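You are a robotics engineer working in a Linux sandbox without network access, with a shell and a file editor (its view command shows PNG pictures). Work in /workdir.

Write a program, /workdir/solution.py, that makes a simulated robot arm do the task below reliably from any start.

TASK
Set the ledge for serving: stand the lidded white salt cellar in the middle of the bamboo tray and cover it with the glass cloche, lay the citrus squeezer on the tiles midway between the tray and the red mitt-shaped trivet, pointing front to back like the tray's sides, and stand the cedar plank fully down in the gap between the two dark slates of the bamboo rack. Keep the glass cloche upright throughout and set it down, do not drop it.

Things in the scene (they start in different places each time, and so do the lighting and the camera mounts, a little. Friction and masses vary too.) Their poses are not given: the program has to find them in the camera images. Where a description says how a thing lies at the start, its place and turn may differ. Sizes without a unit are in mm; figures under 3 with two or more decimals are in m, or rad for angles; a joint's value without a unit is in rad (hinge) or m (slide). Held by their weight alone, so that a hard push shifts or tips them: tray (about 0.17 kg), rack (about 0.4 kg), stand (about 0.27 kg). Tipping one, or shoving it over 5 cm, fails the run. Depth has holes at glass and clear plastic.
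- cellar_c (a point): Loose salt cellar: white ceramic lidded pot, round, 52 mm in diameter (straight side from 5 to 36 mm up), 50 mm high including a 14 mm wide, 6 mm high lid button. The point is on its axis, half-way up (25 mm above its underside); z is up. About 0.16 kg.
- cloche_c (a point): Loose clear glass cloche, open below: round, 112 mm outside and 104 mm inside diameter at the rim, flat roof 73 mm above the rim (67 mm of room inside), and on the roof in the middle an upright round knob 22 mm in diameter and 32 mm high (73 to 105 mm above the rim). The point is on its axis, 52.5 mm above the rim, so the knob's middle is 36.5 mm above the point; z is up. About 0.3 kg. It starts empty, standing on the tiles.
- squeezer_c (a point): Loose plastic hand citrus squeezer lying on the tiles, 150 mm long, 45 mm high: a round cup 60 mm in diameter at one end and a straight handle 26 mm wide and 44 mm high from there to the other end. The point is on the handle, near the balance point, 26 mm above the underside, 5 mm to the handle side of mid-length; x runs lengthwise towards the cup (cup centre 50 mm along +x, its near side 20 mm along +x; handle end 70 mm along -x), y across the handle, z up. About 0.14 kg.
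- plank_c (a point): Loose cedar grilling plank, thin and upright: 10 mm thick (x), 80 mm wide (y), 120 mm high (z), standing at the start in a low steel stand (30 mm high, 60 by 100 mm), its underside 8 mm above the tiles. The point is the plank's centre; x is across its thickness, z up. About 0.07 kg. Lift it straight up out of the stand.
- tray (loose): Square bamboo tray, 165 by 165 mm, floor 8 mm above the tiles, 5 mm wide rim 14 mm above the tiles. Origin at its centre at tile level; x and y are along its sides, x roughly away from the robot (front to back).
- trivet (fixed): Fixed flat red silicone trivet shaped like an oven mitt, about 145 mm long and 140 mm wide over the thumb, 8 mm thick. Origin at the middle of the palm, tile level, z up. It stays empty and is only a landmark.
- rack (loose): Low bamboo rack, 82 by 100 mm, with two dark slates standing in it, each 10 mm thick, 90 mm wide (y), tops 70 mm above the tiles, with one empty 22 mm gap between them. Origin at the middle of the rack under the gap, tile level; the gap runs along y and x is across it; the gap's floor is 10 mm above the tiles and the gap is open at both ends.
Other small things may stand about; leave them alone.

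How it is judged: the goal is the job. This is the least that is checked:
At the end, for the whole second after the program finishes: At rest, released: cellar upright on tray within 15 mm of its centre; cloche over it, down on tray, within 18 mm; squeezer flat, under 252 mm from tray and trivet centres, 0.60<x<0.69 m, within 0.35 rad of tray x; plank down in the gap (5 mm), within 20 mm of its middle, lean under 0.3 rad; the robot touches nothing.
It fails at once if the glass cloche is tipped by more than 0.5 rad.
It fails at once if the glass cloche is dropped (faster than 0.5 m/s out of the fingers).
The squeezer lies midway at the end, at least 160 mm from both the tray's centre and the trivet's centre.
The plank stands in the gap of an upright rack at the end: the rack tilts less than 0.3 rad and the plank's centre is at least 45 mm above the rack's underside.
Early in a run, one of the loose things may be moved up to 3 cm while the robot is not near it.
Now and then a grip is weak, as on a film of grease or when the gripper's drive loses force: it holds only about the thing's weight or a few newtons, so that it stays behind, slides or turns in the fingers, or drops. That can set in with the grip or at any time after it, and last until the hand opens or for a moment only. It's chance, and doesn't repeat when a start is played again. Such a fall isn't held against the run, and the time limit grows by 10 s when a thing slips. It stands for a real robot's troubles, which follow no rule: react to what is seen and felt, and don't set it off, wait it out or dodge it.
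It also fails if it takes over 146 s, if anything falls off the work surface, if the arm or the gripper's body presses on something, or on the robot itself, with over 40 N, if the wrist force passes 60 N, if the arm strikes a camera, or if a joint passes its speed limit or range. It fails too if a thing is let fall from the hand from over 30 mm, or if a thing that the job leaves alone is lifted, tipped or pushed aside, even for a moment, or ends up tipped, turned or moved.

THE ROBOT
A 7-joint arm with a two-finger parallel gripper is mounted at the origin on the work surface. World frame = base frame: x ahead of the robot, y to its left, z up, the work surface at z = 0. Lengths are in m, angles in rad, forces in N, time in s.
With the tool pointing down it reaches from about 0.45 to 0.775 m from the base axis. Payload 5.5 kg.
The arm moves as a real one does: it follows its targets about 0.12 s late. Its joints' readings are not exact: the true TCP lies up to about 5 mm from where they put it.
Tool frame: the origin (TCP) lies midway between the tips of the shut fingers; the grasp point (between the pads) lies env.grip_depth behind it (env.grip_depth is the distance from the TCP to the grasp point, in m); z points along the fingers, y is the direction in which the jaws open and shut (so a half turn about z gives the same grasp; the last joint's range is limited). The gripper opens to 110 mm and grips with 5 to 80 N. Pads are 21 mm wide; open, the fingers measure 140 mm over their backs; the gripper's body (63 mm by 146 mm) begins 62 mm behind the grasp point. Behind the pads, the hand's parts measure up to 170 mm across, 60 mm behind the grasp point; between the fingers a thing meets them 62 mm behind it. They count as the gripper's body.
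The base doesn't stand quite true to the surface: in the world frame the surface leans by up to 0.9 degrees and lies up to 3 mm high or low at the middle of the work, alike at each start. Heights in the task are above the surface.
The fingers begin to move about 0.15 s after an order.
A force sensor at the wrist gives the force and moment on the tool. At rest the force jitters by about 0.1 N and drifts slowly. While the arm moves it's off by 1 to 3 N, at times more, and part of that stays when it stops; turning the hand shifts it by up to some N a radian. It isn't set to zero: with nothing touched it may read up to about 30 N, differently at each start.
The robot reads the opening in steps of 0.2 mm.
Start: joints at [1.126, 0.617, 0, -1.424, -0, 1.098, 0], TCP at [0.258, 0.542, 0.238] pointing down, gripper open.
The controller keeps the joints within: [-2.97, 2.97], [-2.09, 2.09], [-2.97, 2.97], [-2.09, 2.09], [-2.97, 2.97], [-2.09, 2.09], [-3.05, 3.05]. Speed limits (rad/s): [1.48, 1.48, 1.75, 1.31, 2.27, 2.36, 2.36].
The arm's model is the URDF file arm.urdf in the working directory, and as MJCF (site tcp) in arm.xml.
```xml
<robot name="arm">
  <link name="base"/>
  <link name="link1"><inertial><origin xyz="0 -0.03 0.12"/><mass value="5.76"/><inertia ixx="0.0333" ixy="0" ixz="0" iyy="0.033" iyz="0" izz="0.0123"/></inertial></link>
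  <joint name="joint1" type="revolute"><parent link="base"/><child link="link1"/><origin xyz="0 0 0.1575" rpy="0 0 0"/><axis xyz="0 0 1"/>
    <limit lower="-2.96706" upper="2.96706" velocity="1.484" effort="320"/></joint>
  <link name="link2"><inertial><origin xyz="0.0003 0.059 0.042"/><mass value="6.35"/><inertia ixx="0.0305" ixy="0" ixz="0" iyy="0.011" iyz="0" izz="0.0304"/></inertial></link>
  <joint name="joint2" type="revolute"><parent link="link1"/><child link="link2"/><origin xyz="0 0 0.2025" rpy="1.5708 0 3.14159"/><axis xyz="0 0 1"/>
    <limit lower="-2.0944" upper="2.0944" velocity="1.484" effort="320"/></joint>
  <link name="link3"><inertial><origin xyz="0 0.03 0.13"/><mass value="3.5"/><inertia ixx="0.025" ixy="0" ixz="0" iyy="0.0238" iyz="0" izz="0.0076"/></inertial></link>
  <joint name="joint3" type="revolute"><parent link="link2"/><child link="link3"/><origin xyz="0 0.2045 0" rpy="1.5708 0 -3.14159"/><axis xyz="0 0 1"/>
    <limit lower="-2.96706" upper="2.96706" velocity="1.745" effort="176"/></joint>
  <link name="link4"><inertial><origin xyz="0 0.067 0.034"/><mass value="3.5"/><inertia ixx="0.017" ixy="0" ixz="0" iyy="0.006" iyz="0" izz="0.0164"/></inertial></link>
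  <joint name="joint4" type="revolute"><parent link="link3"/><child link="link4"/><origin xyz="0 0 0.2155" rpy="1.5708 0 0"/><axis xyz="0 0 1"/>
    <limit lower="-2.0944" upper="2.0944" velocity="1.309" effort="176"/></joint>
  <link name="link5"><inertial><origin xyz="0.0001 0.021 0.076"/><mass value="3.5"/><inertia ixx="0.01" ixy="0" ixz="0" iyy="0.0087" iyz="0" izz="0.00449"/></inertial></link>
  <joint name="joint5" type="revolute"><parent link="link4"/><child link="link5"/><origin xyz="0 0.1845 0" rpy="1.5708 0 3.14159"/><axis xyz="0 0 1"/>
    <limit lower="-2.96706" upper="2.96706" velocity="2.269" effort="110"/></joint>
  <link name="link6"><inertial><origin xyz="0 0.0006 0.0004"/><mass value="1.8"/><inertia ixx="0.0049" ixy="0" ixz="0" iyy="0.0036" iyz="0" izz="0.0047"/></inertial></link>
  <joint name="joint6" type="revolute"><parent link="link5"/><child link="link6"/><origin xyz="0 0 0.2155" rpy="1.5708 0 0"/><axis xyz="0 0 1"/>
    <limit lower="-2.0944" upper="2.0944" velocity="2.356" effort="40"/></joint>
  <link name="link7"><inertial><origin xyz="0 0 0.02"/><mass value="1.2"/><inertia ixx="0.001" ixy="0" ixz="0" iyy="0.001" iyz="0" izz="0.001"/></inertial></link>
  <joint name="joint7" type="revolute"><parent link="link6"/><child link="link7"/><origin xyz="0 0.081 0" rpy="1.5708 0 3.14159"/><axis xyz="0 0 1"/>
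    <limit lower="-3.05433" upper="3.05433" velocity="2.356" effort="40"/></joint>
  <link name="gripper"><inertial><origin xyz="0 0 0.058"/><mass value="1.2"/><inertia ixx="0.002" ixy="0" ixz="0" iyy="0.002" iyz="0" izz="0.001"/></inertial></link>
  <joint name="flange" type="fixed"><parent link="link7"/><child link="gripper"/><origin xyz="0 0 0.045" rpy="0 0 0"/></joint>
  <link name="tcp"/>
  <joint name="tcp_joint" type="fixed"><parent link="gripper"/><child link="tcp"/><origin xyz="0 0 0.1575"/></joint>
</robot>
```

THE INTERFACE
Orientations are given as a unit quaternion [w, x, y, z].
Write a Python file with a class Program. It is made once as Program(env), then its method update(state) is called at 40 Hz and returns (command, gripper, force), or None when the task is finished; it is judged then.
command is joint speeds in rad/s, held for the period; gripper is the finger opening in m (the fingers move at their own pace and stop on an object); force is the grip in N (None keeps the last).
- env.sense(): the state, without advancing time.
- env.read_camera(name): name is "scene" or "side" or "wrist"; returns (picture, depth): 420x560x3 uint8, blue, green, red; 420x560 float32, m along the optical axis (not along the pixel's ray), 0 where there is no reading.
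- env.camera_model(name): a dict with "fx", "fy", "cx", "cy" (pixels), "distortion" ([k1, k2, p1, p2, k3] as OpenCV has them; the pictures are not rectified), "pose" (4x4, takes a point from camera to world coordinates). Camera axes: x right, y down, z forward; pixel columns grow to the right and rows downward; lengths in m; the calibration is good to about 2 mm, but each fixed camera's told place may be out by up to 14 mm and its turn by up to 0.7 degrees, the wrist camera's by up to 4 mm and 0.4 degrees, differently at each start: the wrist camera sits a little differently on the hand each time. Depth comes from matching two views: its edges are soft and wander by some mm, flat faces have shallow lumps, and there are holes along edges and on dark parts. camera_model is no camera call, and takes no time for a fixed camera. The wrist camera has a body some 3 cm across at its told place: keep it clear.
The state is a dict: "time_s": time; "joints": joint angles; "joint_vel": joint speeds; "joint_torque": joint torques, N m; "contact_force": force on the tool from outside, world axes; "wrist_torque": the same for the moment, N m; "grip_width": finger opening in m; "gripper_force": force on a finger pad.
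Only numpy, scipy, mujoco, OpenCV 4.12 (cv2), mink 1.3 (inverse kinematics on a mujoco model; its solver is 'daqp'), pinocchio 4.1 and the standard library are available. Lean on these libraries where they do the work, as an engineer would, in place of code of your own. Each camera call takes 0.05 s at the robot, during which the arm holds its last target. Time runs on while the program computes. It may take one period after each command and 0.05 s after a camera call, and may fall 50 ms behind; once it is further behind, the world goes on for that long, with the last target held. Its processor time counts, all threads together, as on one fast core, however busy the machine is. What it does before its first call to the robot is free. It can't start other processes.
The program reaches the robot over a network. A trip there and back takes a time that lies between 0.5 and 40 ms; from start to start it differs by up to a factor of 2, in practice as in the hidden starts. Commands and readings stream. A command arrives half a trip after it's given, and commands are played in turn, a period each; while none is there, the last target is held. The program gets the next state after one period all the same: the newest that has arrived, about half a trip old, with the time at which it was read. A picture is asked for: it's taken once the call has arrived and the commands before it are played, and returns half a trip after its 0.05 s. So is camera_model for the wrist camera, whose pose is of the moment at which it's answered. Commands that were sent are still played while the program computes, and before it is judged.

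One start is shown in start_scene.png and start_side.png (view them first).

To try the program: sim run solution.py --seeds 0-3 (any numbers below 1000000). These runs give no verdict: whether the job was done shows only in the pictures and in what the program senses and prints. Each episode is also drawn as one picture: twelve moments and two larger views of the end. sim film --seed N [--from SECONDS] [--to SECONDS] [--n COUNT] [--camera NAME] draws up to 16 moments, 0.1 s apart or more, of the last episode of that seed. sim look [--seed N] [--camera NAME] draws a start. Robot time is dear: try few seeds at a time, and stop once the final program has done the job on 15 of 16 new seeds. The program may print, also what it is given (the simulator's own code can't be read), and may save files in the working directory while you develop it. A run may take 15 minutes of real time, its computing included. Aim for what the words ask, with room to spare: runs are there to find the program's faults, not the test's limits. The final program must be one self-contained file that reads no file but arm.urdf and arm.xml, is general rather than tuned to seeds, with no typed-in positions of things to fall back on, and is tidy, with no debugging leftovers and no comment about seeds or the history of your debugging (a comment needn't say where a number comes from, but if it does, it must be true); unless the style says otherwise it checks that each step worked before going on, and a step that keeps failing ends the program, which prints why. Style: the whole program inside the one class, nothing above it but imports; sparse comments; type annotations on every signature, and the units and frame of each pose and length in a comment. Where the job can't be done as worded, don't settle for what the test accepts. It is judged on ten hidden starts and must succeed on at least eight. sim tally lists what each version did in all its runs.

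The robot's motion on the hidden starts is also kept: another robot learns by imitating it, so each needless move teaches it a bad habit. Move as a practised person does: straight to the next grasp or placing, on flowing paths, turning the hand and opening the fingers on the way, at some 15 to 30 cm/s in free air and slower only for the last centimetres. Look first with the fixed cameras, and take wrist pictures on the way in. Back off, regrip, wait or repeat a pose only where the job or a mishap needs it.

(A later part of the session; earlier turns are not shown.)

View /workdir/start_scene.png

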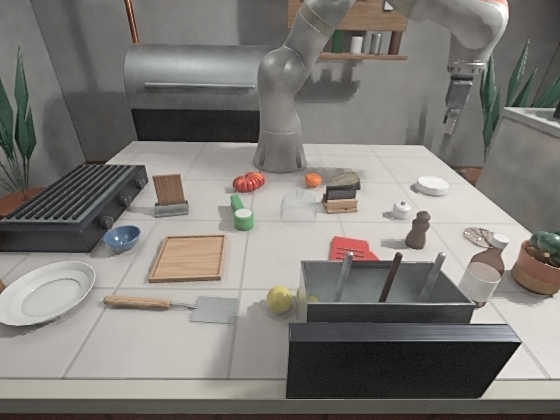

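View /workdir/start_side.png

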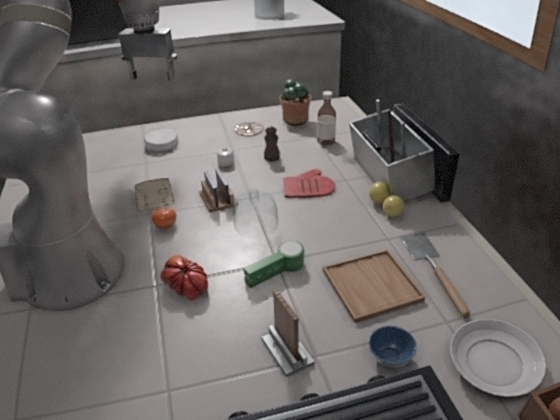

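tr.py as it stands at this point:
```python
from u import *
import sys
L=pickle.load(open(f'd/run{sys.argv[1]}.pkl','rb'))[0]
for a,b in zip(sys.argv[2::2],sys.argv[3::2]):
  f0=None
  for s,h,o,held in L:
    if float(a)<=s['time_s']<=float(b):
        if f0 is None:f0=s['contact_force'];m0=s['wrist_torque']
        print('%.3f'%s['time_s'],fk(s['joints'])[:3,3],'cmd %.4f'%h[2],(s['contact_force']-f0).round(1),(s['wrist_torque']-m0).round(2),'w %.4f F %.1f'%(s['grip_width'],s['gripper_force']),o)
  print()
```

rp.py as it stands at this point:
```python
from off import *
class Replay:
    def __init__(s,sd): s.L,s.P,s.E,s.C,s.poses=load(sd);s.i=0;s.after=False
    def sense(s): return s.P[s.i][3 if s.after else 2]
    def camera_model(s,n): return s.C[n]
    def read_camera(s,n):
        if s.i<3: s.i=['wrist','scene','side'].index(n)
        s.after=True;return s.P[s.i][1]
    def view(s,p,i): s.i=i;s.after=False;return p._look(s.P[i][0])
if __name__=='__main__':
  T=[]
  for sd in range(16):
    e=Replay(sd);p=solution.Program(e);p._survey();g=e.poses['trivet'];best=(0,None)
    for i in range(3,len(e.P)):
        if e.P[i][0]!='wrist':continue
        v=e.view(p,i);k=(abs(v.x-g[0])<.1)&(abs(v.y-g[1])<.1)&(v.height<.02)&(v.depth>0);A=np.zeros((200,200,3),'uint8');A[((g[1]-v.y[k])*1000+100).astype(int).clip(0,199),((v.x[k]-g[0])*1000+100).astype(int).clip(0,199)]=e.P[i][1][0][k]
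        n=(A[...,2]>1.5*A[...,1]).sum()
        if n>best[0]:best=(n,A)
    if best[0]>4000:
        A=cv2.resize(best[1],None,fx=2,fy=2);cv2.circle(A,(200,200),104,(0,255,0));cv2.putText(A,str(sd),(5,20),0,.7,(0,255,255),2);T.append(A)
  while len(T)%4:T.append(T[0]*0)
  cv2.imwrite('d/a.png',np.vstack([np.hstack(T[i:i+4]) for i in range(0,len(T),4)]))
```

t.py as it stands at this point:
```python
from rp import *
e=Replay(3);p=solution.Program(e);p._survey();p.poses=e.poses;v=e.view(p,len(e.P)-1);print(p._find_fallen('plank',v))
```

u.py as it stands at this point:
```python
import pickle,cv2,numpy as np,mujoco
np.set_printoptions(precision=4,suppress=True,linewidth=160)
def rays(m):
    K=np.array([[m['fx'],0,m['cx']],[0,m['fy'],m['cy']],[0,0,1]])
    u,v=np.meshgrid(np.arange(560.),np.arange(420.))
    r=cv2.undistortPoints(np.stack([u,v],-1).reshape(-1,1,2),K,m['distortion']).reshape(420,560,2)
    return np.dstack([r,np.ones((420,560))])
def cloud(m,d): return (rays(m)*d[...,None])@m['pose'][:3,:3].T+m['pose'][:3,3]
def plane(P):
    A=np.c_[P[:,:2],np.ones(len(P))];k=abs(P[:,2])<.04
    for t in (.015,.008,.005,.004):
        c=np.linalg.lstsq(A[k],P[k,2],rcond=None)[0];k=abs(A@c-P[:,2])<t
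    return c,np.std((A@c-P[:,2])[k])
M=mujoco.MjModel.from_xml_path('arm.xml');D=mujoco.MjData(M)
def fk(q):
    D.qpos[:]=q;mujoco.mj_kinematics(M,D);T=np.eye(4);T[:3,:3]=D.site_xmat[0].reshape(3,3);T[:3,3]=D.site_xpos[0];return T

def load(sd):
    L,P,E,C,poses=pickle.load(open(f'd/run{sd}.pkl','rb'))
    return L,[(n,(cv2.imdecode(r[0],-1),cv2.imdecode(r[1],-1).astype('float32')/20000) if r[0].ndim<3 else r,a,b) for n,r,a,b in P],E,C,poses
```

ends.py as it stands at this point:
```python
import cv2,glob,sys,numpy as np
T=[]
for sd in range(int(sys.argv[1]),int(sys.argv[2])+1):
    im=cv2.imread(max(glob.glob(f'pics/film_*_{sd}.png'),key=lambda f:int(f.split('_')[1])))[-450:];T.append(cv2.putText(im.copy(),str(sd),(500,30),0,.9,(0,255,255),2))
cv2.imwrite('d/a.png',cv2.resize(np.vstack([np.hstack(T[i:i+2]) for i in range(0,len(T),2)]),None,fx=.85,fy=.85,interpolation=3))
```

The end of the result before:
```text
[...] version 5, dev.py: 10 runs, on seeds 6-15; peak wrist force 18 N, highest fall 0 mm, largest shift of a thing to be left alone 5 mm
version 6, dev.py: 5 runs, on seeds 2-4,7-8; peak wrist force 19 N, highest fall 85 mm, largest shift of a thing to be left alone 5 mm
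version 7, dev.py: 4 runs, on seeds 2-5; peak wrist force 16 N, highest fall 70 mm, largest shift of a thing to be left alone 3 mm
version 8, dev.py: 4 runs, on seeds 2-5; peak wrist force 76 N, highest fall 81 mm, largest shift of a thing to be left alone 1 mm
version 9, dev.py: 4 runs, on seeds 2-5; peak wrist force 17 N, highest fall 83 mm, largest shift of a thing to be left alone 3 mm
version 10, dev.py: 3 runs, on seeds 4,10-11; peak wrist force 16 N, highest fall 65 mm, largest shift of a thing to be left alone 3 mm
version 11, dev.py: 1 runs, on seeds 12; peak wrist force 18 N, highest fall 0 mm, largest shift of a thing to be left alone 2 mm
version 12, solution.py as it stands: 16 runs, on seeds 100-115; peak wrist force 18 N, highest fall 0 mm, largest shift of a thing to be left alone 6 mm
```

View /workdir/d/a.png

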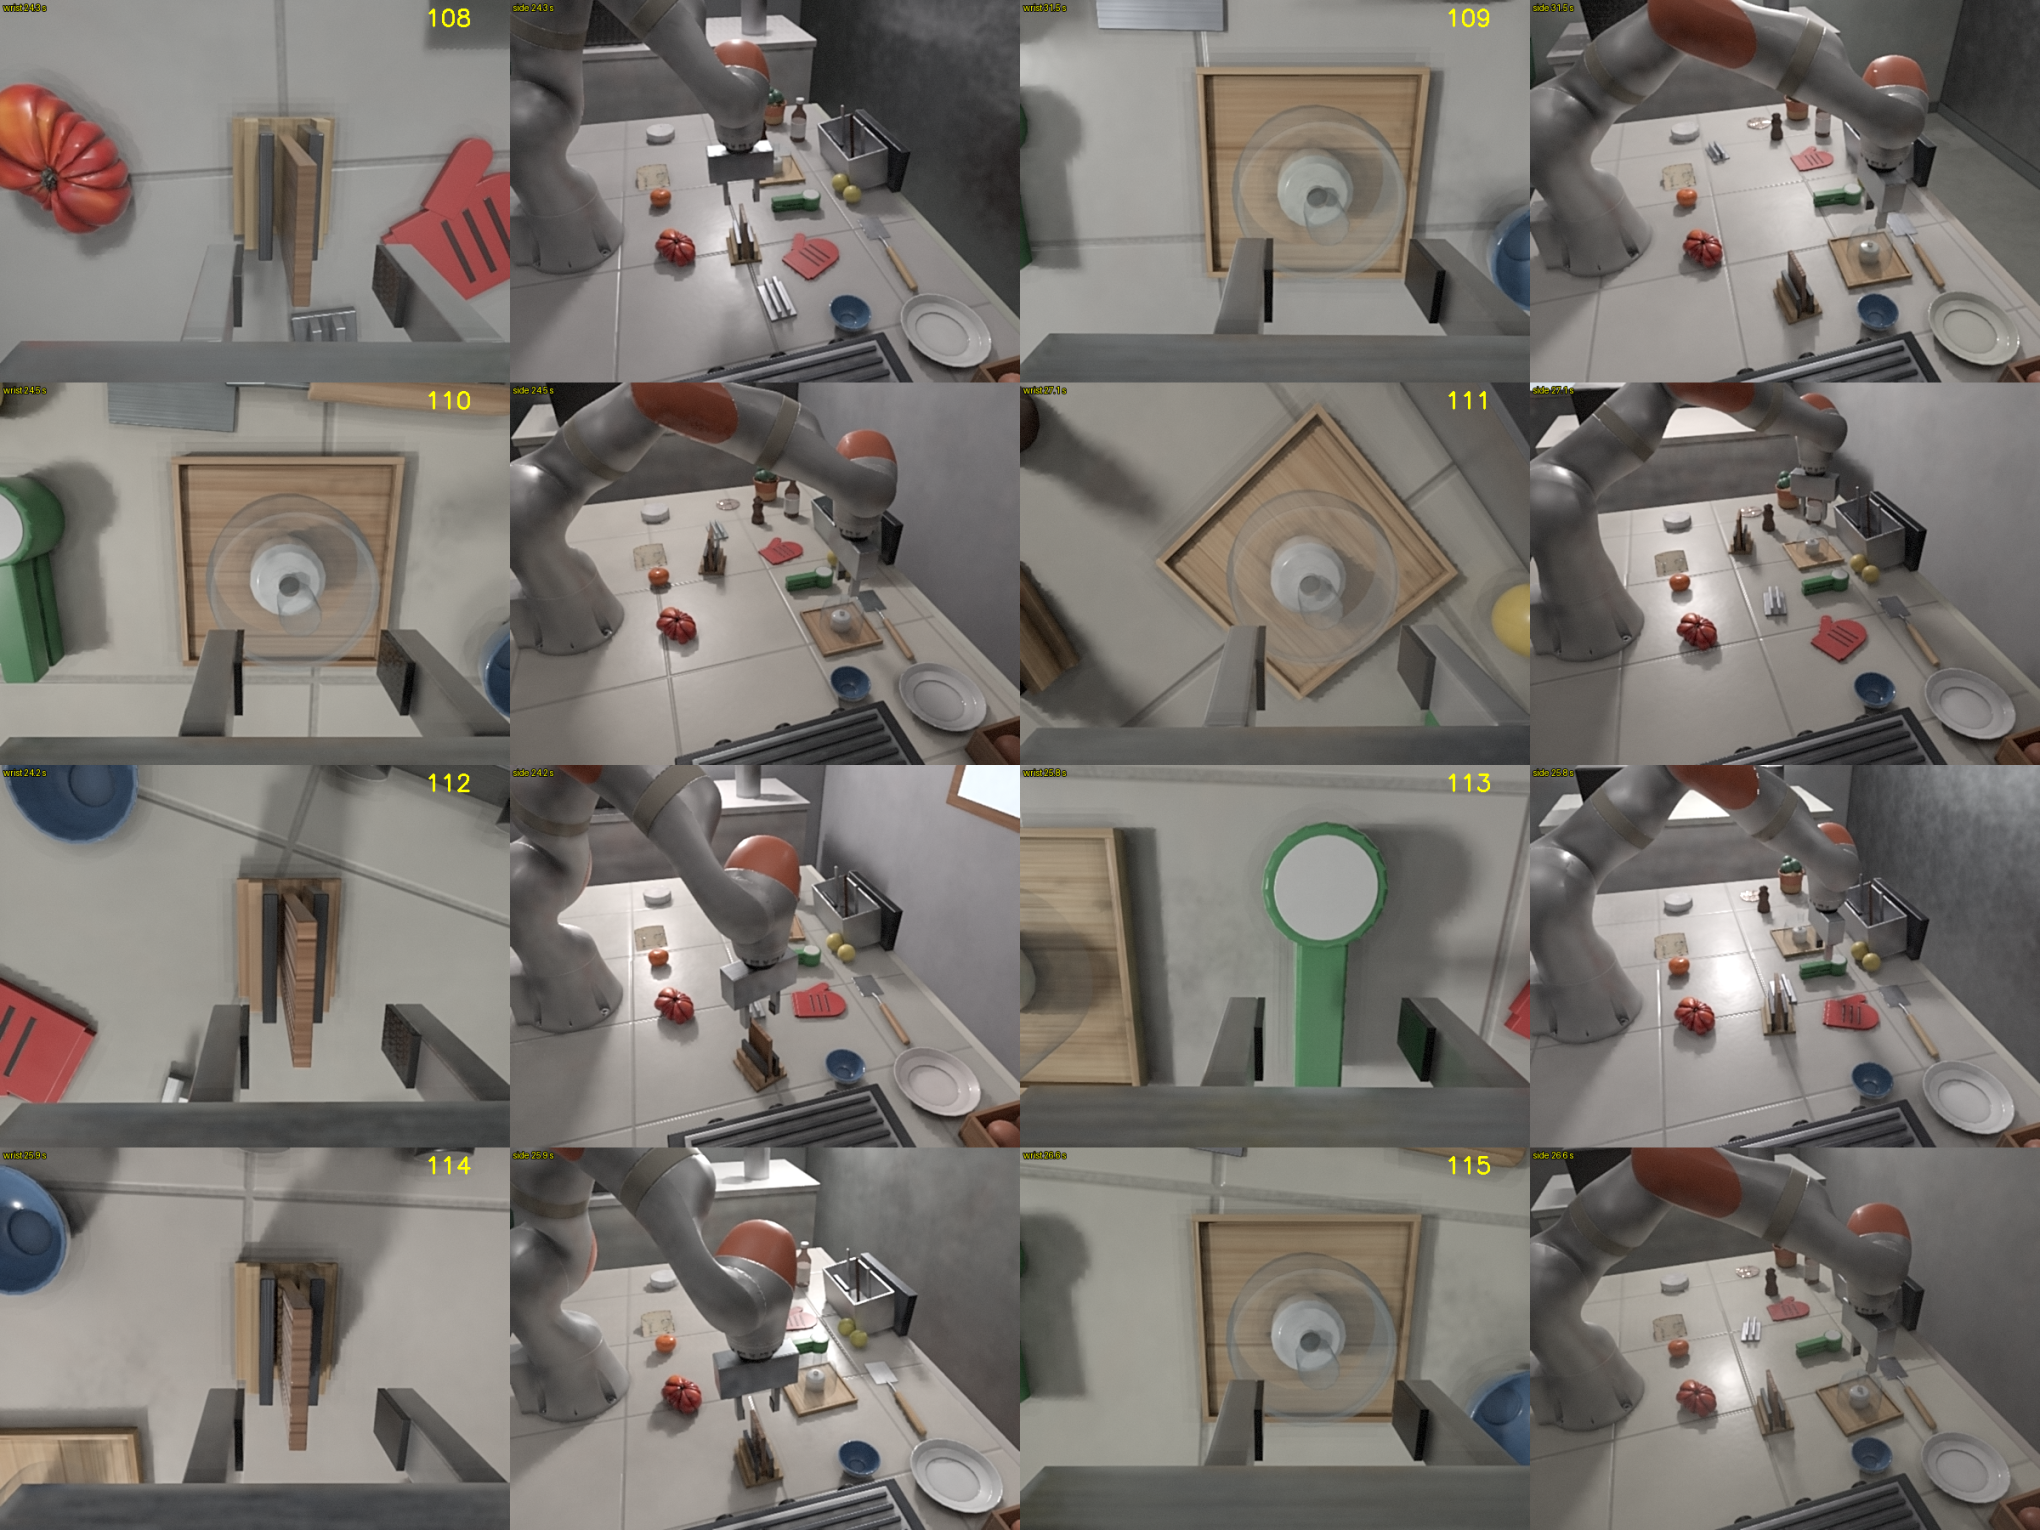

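```bash
cd /workdir; python tr.py 0 19.55 20.45 | cut -c1-110; cat > t.py <<'E'
from rp import *
import re
T=[]
for sd in (0,1,6,7,8,9,10,11,12,13,14,15):
    e=Replay(sd);p=solution.Program(e);p._survey()
    m=next(filter(None,(re.search(r'measure plank True pic (\d+) \[(.*?)\]',l) for l in e.E)));q=np.array(m[2].split(),float);v=e.view(p,int(m[1]))
    loc=(np.dstack([v.x,v.y])-q[:2])@p._turn(q[3]);k=(v.depth>0)&(abs(loc[...,0])<.04)&(abs(loc[...,1])<.052)&(v.height<.14)&(v.height>.003)
    A=np.full((560,320,3),255,'uint8');cv2.line(A,(160,0),(160,560),(0,200,0))
    A[(559-v.height[k]*4000).astype(int).clip(0),(160+loc[k][:,0]*4000).astype(int)]=np.where(v.warm[k][:,None],(0,0,255),(0,0,0))
    S=[s for s,h,o,held in e.L];i=next(i for i,l in enumerate(e.L) if l[3]=='plank');F=np.array([s['contact_force'] for s in S[i-3:i+16]])-S[i-8]['contact_force'];f=F[:,:2]@p._turn(q[3])
    cv2.putText(A,'%d F%.1f'%(sd,f[np.argmax(abs(f[:,0])),0]),(5,20),0,.6,(255,0,0),2);T.append(A)
cv2.imwrite('d/a.png',np.vstack([np.hstack(T[:6]),np.hstack(T[6:])]))
E
python t.py
```

View /workdir/d/a.png

```text
19.550 [ 0.3896 -0.3563  0.1065] cmd 0.0999 [0. 0. 0.] [0. 0. 0.] w 0.0441 F 0.0 0.044
19.575 [ 0.3896 -0.3563  0.1048] cmd 0.0999 [0.4 0.1 0.8] [-0.   -0.01  0.  ] w 0.0441 F 0.0 0.0
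19.600 [ 0.3896 -0.3563  0.1034] cmd 0.0999 [0.5 0.6 0.3] [ 0.   -0.02  0.01] w 0.0441 F 0.0 0.0
19.750 [ 0.3896 -0.3563  0.1003] cmd 0.0999 [-0.3  0.1  1.8] [ 0.   -0.02  0.01] w 0.0424 F 0.0 0.0
19.775 [ 0.3896 -0.3564  0.1002] cmd 0.0999 [-0.2  0.2  2. ] [0.   0.01 0.01] w 0.0371 F 0.0 0.0
19.800 [ 0.3897 -0.3564  0.1001] cmd 0.0999 [-0.1  0.6  2. ] [-0.    0.01  0.  ] w 0.0297 F 0.0 0.0
19.825 [ 0.3897 -0.3564  0.1   ] cmd 0.0999 [-0.3  0.2  2. ] [-0.02 -0.01  0.01] w 0.0211 F 0.0 0.0
19.850 [ 0.3897 -0.3564  0.1   ] cmd 0.0999 [-0.5  0.2  1.6] [-0.02  0.01  0.01] w 0.0127 F 0.0 0.0
19.875 [ 0.3896 -0.3564  0.1   ] cmd 0.0999 [-2.9  0.1  0.9] [-0.02  0.43  0.03] w 0.0100 F 19.8 0.0
19.900 [ 0.3896 -0.3564  0.0999] cmd 0.0999 [-0.6  0.6  1.3] [0.02 0.02 0.01] w 0.0098 F 20.0 0.0
19.925 [ 0.3897 -0.3564  0.0999] cmd 0.1004 [1.  0.  1.9] [-0.02 -0.07  0.01] w 0.0098 F 20.0 0.0
19.950 [ 0.3897 -0.3564  0.0999] cmd 0.1014 [-0.2  0.   1.4] [-0.01  0.    0.  ] w 0.0098 F 20.0 0.0
19.975 [ 0.3897 -0.3564  0.0999] cmd 0.1029 [-0.2 -0.   0.8] [-0.01  0.01  0.01] w 0.0098 F 20.0 0.0
20.000 [ 0.3896 -0.3563  0.1001] cmd 0.1049 [0.1 0.3 0.5] [-0.01  0.01  0.01] w 0.0098 F 20.0 0.0
20.025 [ 0.3896 -0.3563  0.1004] cmd 0.1074 [-0.2  0.2  0.2] [-0.   -0.    0.01] w 0.0098 F 20.0 0.0
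20.050 [ 0.3896 -0.3563  0.101 ] cmd 0.1104 [-0.2 -0.1 -0.8] [ 0.01 -0.04 -0.  ] w 0.0098 F 20.0 0.0
20.075 [ 0.3896 -0.3563  0.102 ] cmd 0.1139 [ 0.6  0.5 -0.9] [ 0.01 -0.08 -0.  ] w 0.0098 F 20.0 0.0
20.100 [ 0.3896 -0.3563  0.1034] cmd 0.1179 [ 0.6 -0.5 -0.9] [ 0.   -0.09 -0.  ] w 0.0098 F 20.0 0.0
20.125 [ 0.3896 -0.3563  0.1052] cmd 0.1224 [ 0.4 -0.4 -0.6] [-0.01 -0.1   0.  ] w 0.0098 F 20.0 0.0
20.150 [ 0.3896 -0.3562  0.1075] cmd 0.1274 [ 0.6 -0.8 -0.3] [ 0.01 -0.1   0.  ] w 0.0098 F 20.0 0.0
20.175 [ 0.3896 -0.3562  0.1102] cmd 0.1328 [ 0.3 -0.8 -0.1] [-0.   -0.1   0.01] w 0.0098 F 20.0 0.0
20.200 [ 0.3896 -0.3562  0.1134] cmd 0.1387 [ 0.1 -0.7 -0.4] [-0.02 -0.08  0.  ] w 0.0098 F 20.0 0.0
20.225 [ 0.3896 -0.356   0.1171] cmd 0.1448 [-1.  -0.4 -1.1] [-0.05 -0.05 -0.  ] w 0.0098 F 20.0 0.0
20.250 [ 0.3896 -0.3557  0.1213] cmd 0.1506 [-0.4 -1.  -1. ] [-0.09 -0.01  0.01] w 0.0098 F 20.0 0.0
20.275 [ 0.3896 -0.3551  0.1259] cmd 0.1559 [ 0.5 -2.4 -0.9] [-0.11  0.    0.01] w 0.0098 F 20.0 0.0
20.300 [ 0.3896 -0.3542  0.1309] cmd 0.1608 [ 0.  -0.9  0.2] [-0.11  0.01  0.  ] w 0.0098 F 20.0 0.0
20.325 [ 0.3897 -0.3528  0.1361] cmd 0.1653 [ 0.4 -1.5 -0. ] [-0.12 -0.    0.01] w 0.0098 F 20.0 0.0
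20.350 [ 0.3898 -0.351   0.1414] cmd 0.1694 [-0.9 -1.8  0.8] [-0.15  0.03  0.01] w 0.0098 F 20.0 0.0
20.375 [ 0.3899 -0.3487  0.1467] cmd 0.1731 [ 0.9 -2.2  1.7] [-0.16 -0.01  0.  ] w 0.0098 F 20.0 0.0
20.400 [ 0.39   -0.3459  0.1518] cmd 0.1764 [-0.2 -1.8  2.6] [-0.16  0.01  0.01] w 0.0098 F 20.0 0.0
20.425 [ 0.3902 -0.3425  0.1567] cmd 0.1791 [-0.1 -1.6  2.3] [-0.14 -0.01  0.02] w 0.0098 F 20.0 0.0
20.450 [ 0.3903 -0.3385  0.1613] cmd 0.1814 [-1.  -1.3  2.1] [-0.15  0.    0.01] w 0.0098 F 20.0 0.0
```

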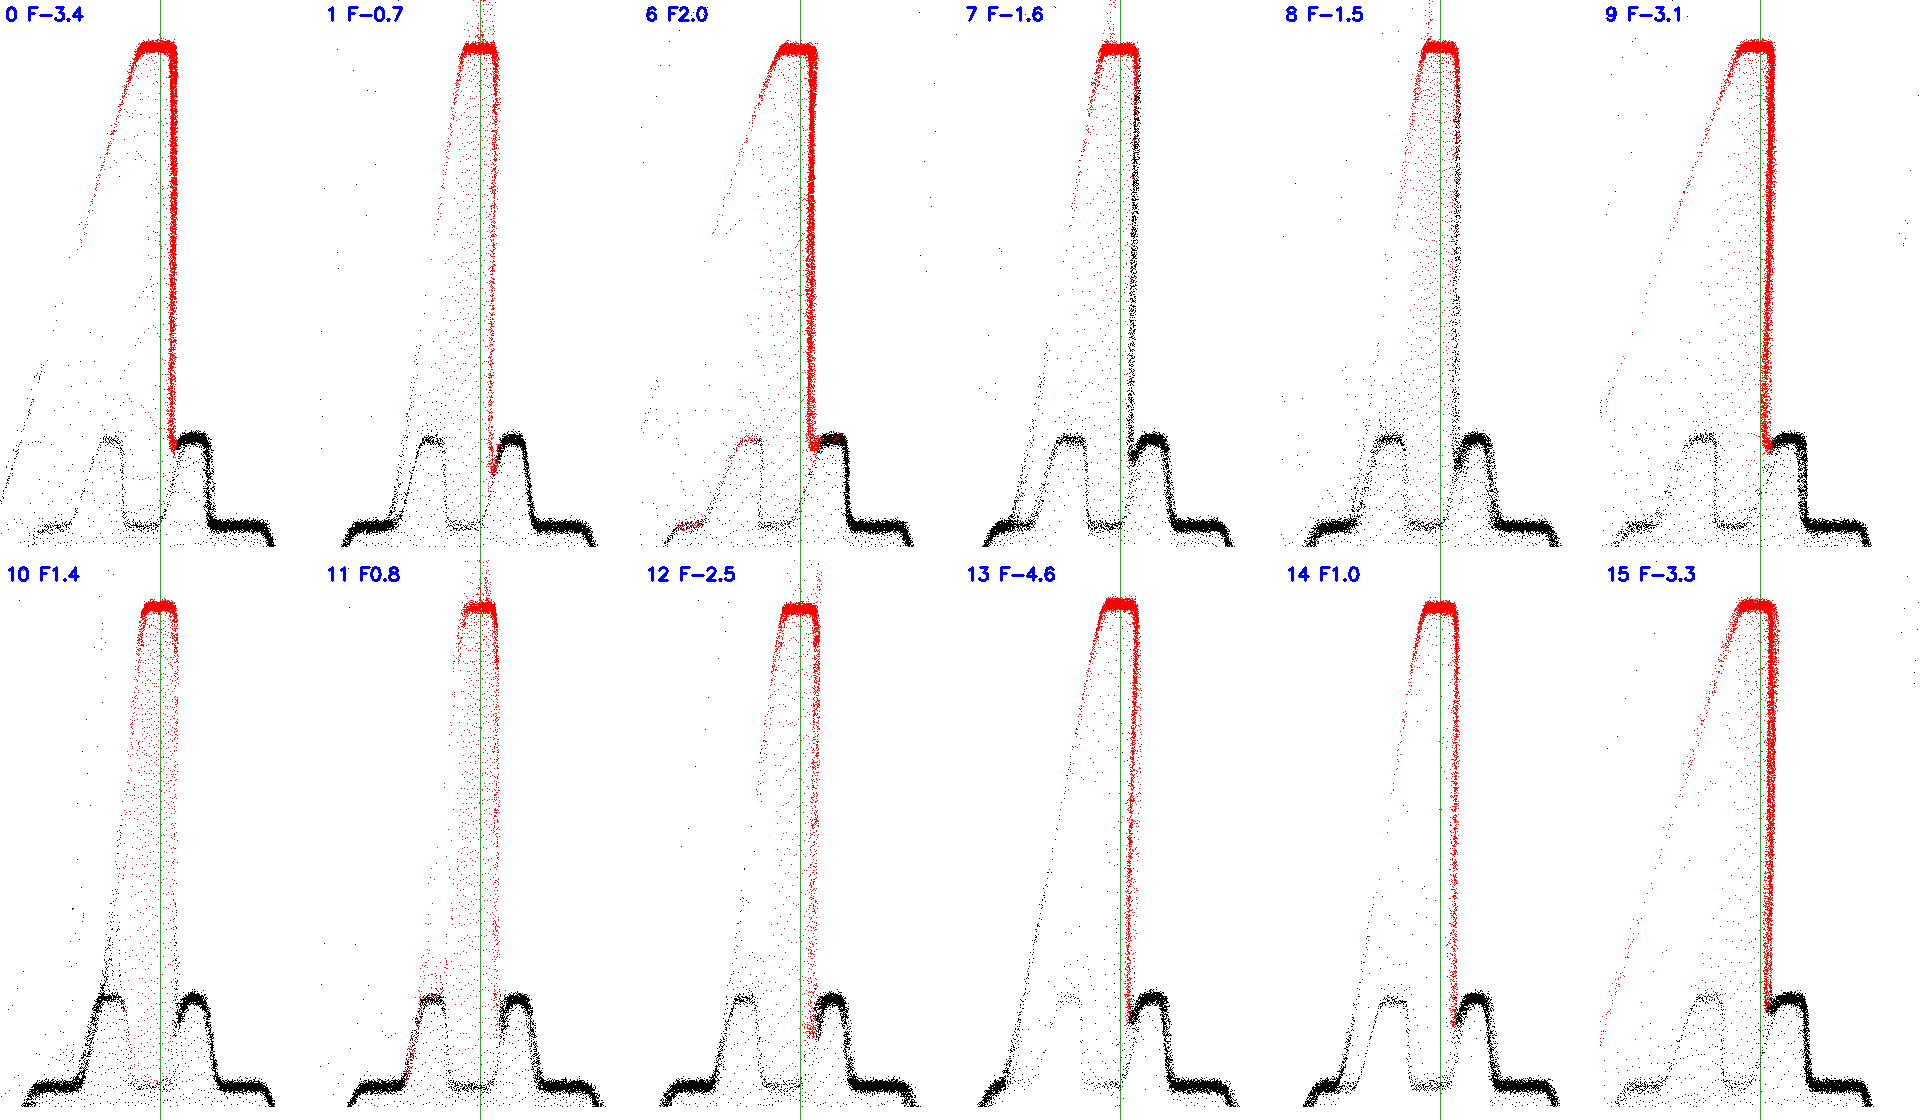

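```bash
cd /workdir; cat > t.py <<'E'
import cv2,glob,subprocess,numpy as np
T=[]
for sd in [0,13,9,15]+list(range(100,116)):
    f=subprocess.run(f'sim look --seed {sd} --camera side',shell=True,capture_output=True,text=True).stdout.split()[-1];a=cv2.imread(f)
    b=cv2.imread(max(glob.glob(f'pics/film_*_{sd}.png'),key=lambda f:int(f.split('_')[1])))[-450:,600:]
    a,b=[cv2.GaussianBlur(cv2.cvtColor(cv2.resize(x,(600,450)),6),(0,0),.7).astype(float) for x in (a,b)]
    a,b=[x/cv2.GaussianBlur(x,(0,0),15)*128 for x in (a,b)]
    T.append(cv2.putText(np.dstack([a,a,b]).clip(0,255).astype('uint8')[90:440,130:540].copy(),str(sd),(5,20),0,.7,(0,255,255),2))
cv2.imwrite('d/a.png',np.vstack([np.hstack(T[i:i+5]) for i in range(0,20,5)]))
E
python t.py
```

View /workdir/d/a.png

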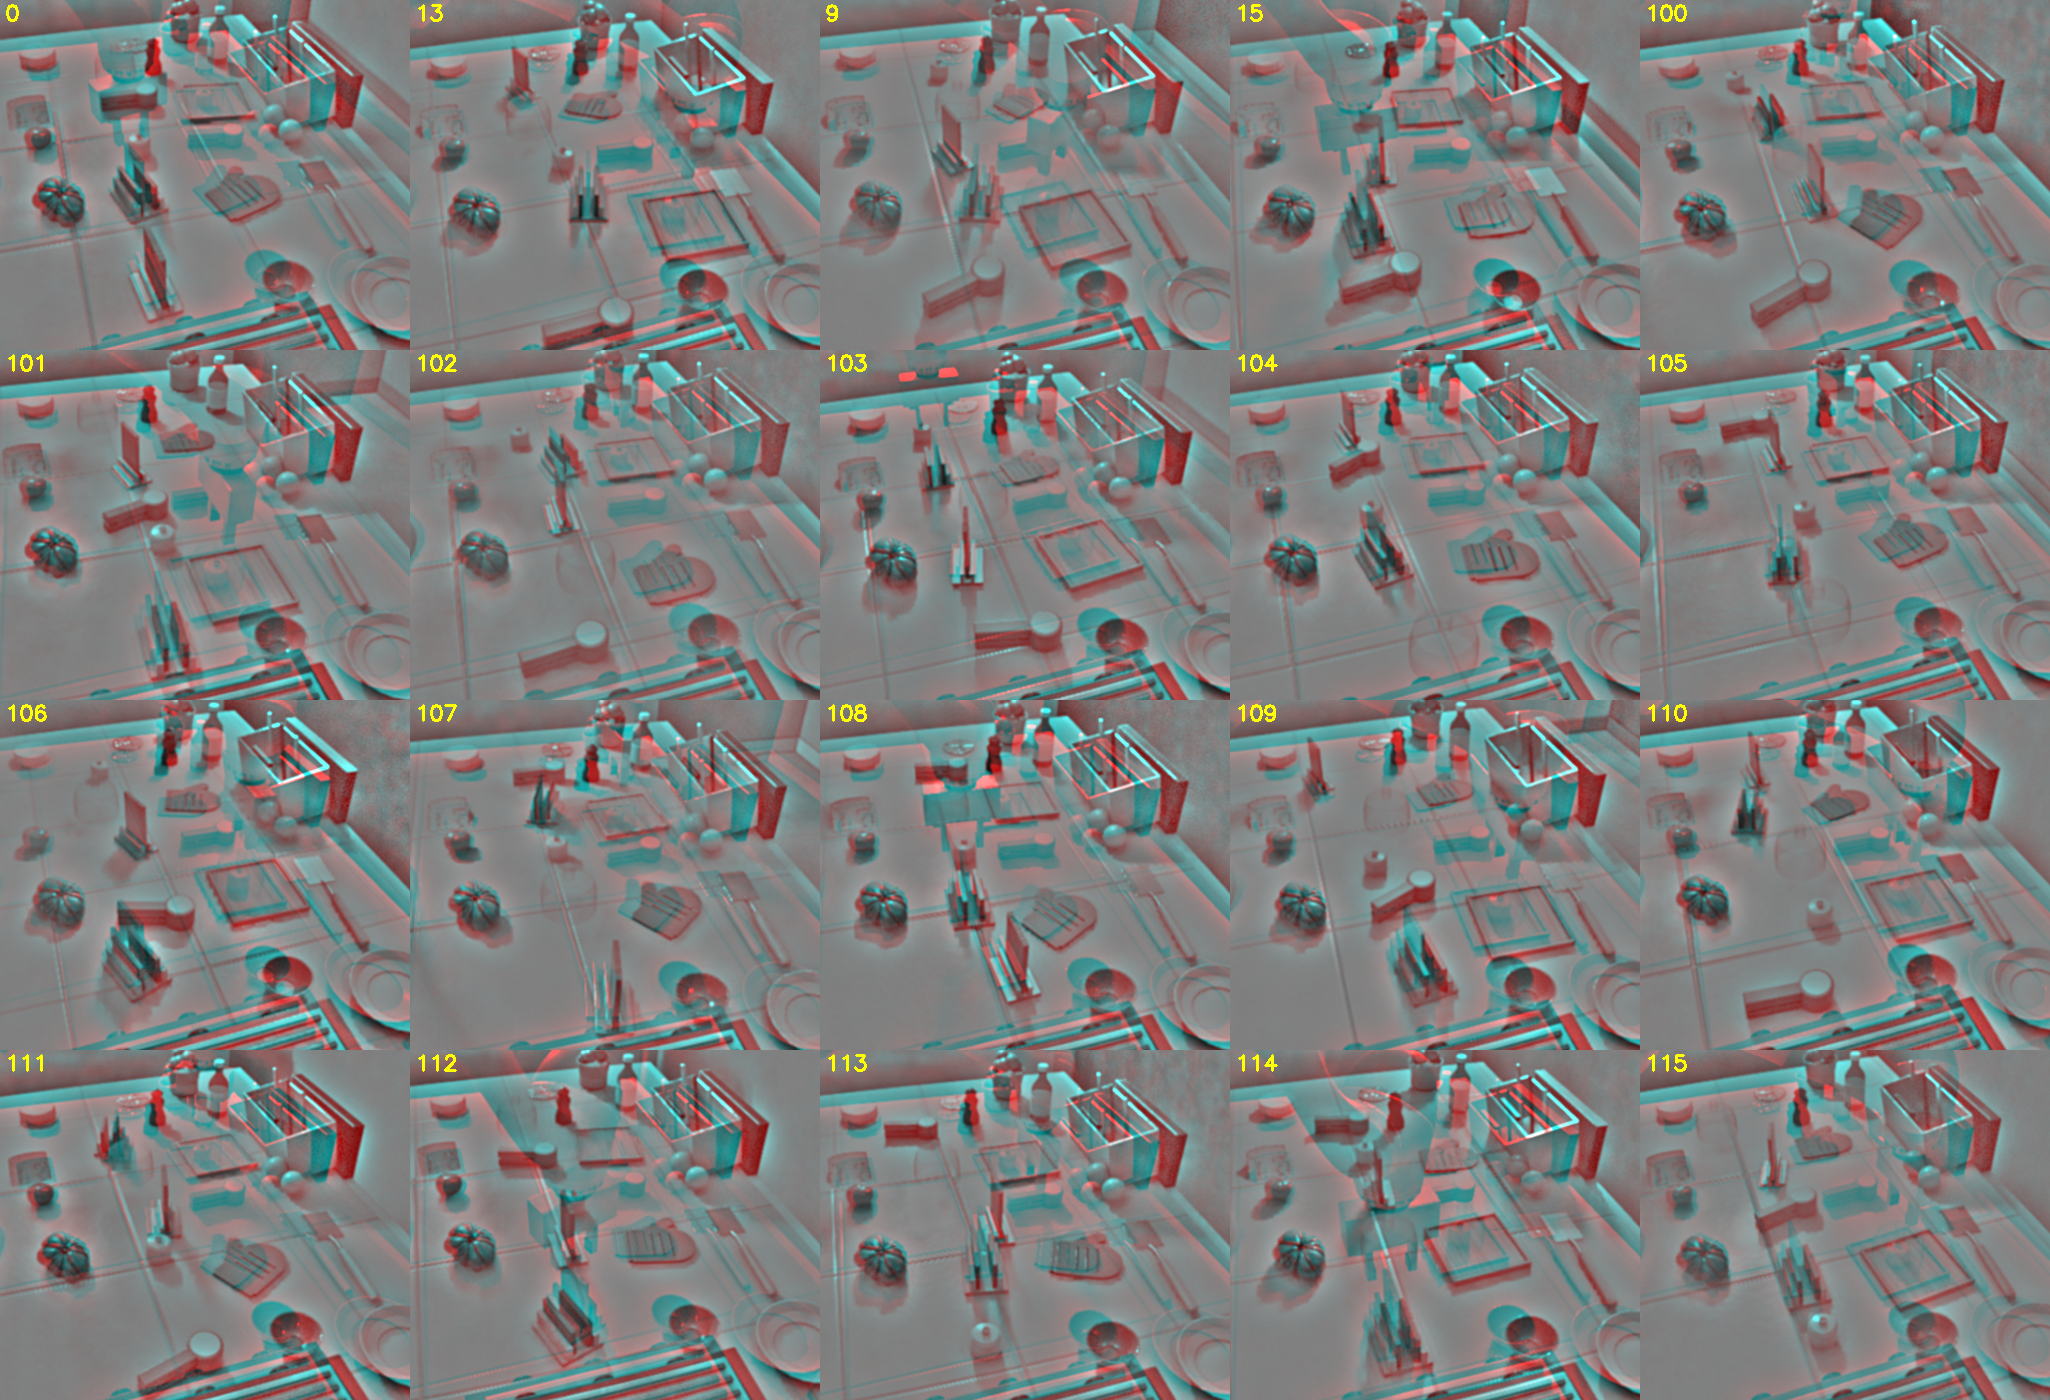

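```bash
cd /workdir; cat > t.py <<'E'
from u import *
T=[]
for sd in (0,9,13,15,12,6):
    P=load(sd)[1];S=[p[1][0] for p in P if p[0]=='side']
    a,b=[cv2.GaussianBlur(cv2.cvtColor(x,6),(0,0),.6).astype(float) for x in (S[0],S[-1])]
    a,b=[x/cv2.GaussianBlur(x,(0,0),15)*128 for x in (a,b)]
    T.append(cv2.putText(cv2.resize(np.dstack([a,a,b]).clip(0,255).astype('uint8')[70:420,110:500],None,fx=1.7,fy=1.7),str(sd),(5,20),0,.7,(0,255,255),2))
cv2.imwrite('d/a.png',np.vstack([np.hstack(T[:3]),np.hstack(T[3:])]))
E
python t.py
```

View /workdir/d/a.png

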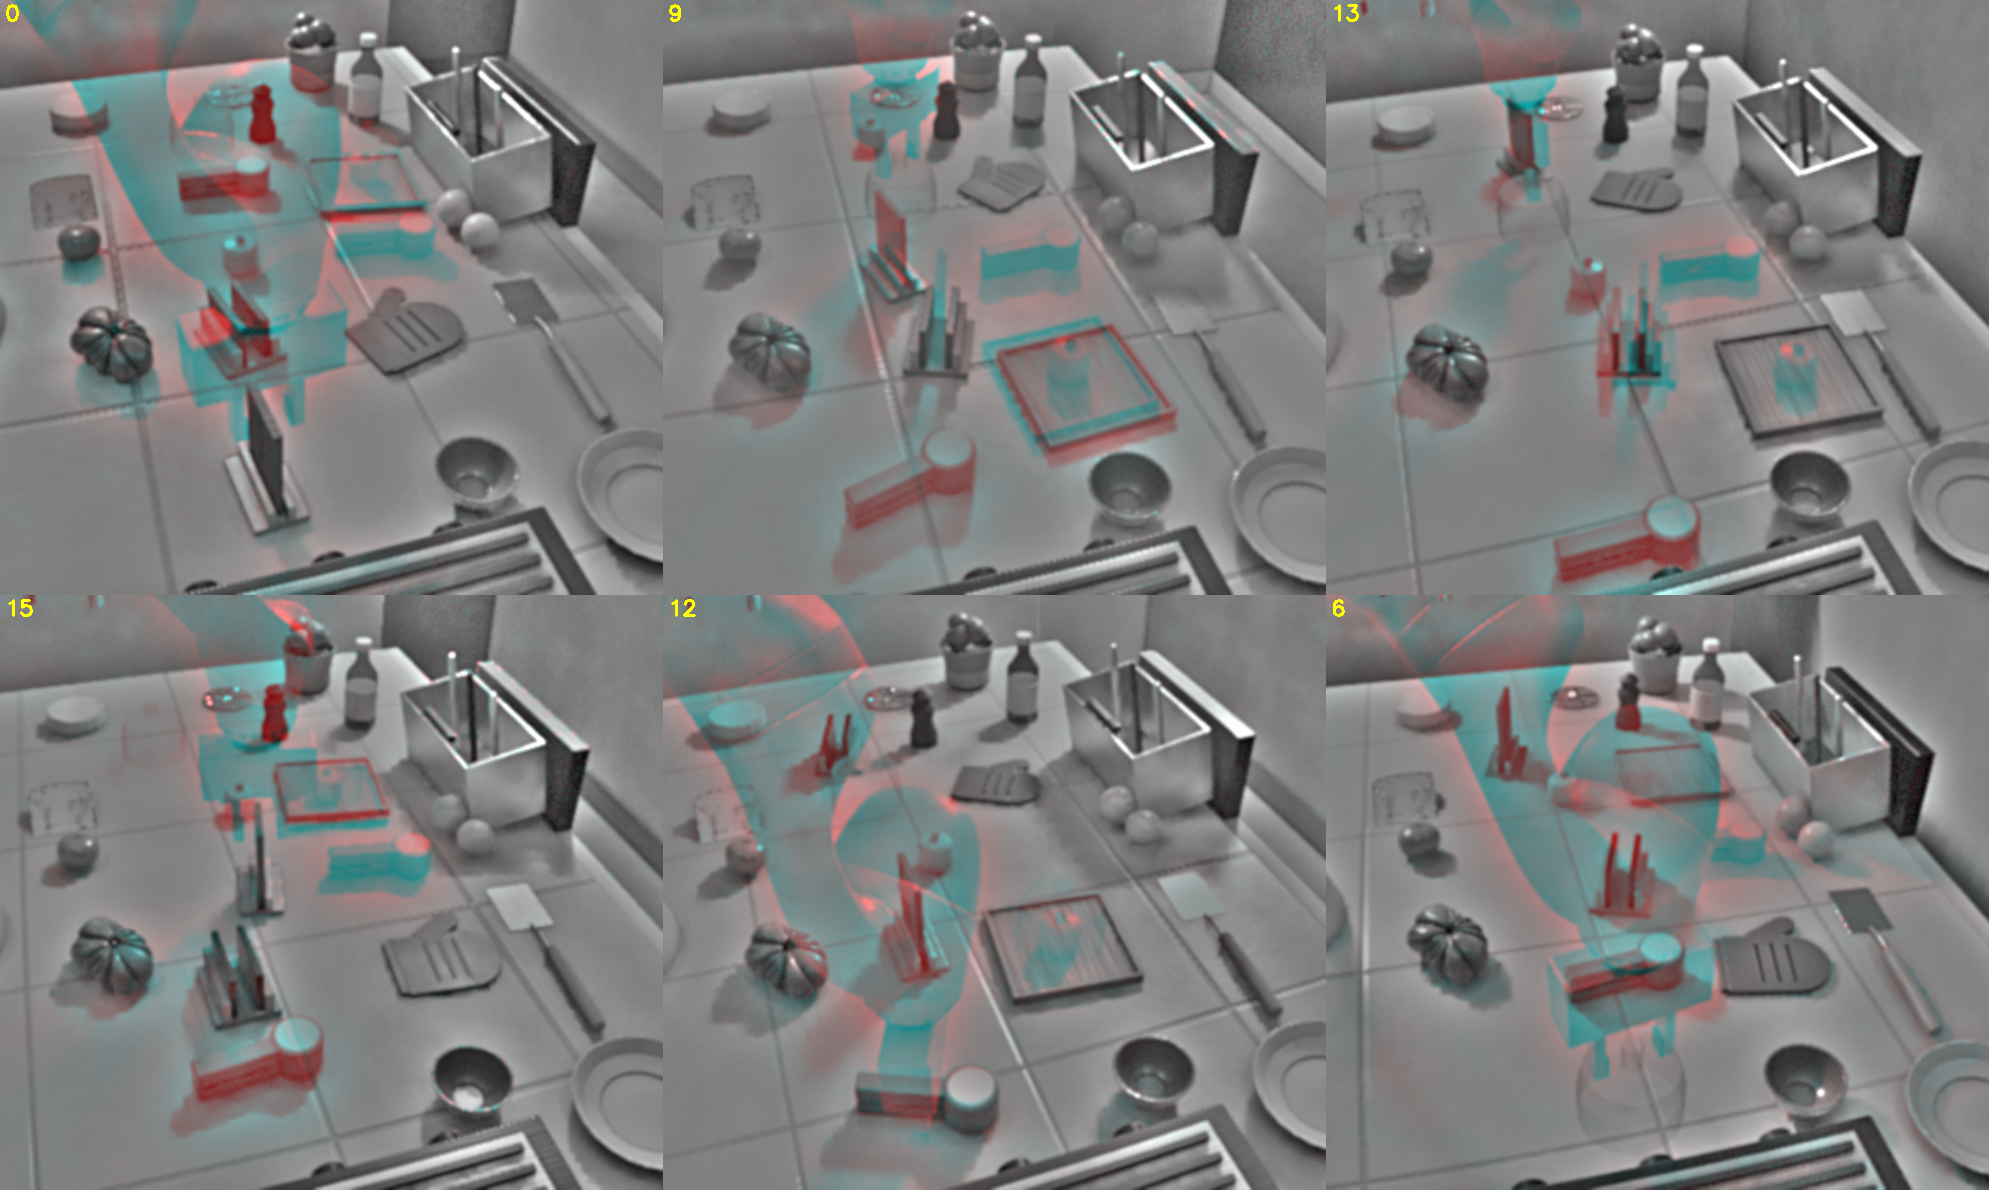

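```bash
cd /workdir; mkdir -p dev_tools; for f in *.py *.sh; do [ $f != solution.py ] && mv $f dev_tools/; done; mv d dev_tools/; rm -rf __pycache__; ls; grep -n -i -E "seed|open\(|pickle" solution.py; sim tally | tail -1
```

```text
arm.urdf
arm.xml
dev_tools
pics
solution.py
start_scene.png
start_side.png
version 12, solution.py as it stands: 16 runs, on seeds 100-115; peak wrist force 18 N, highest fall 0 mm, largest shift of a thing to be left alone 6 mm
```

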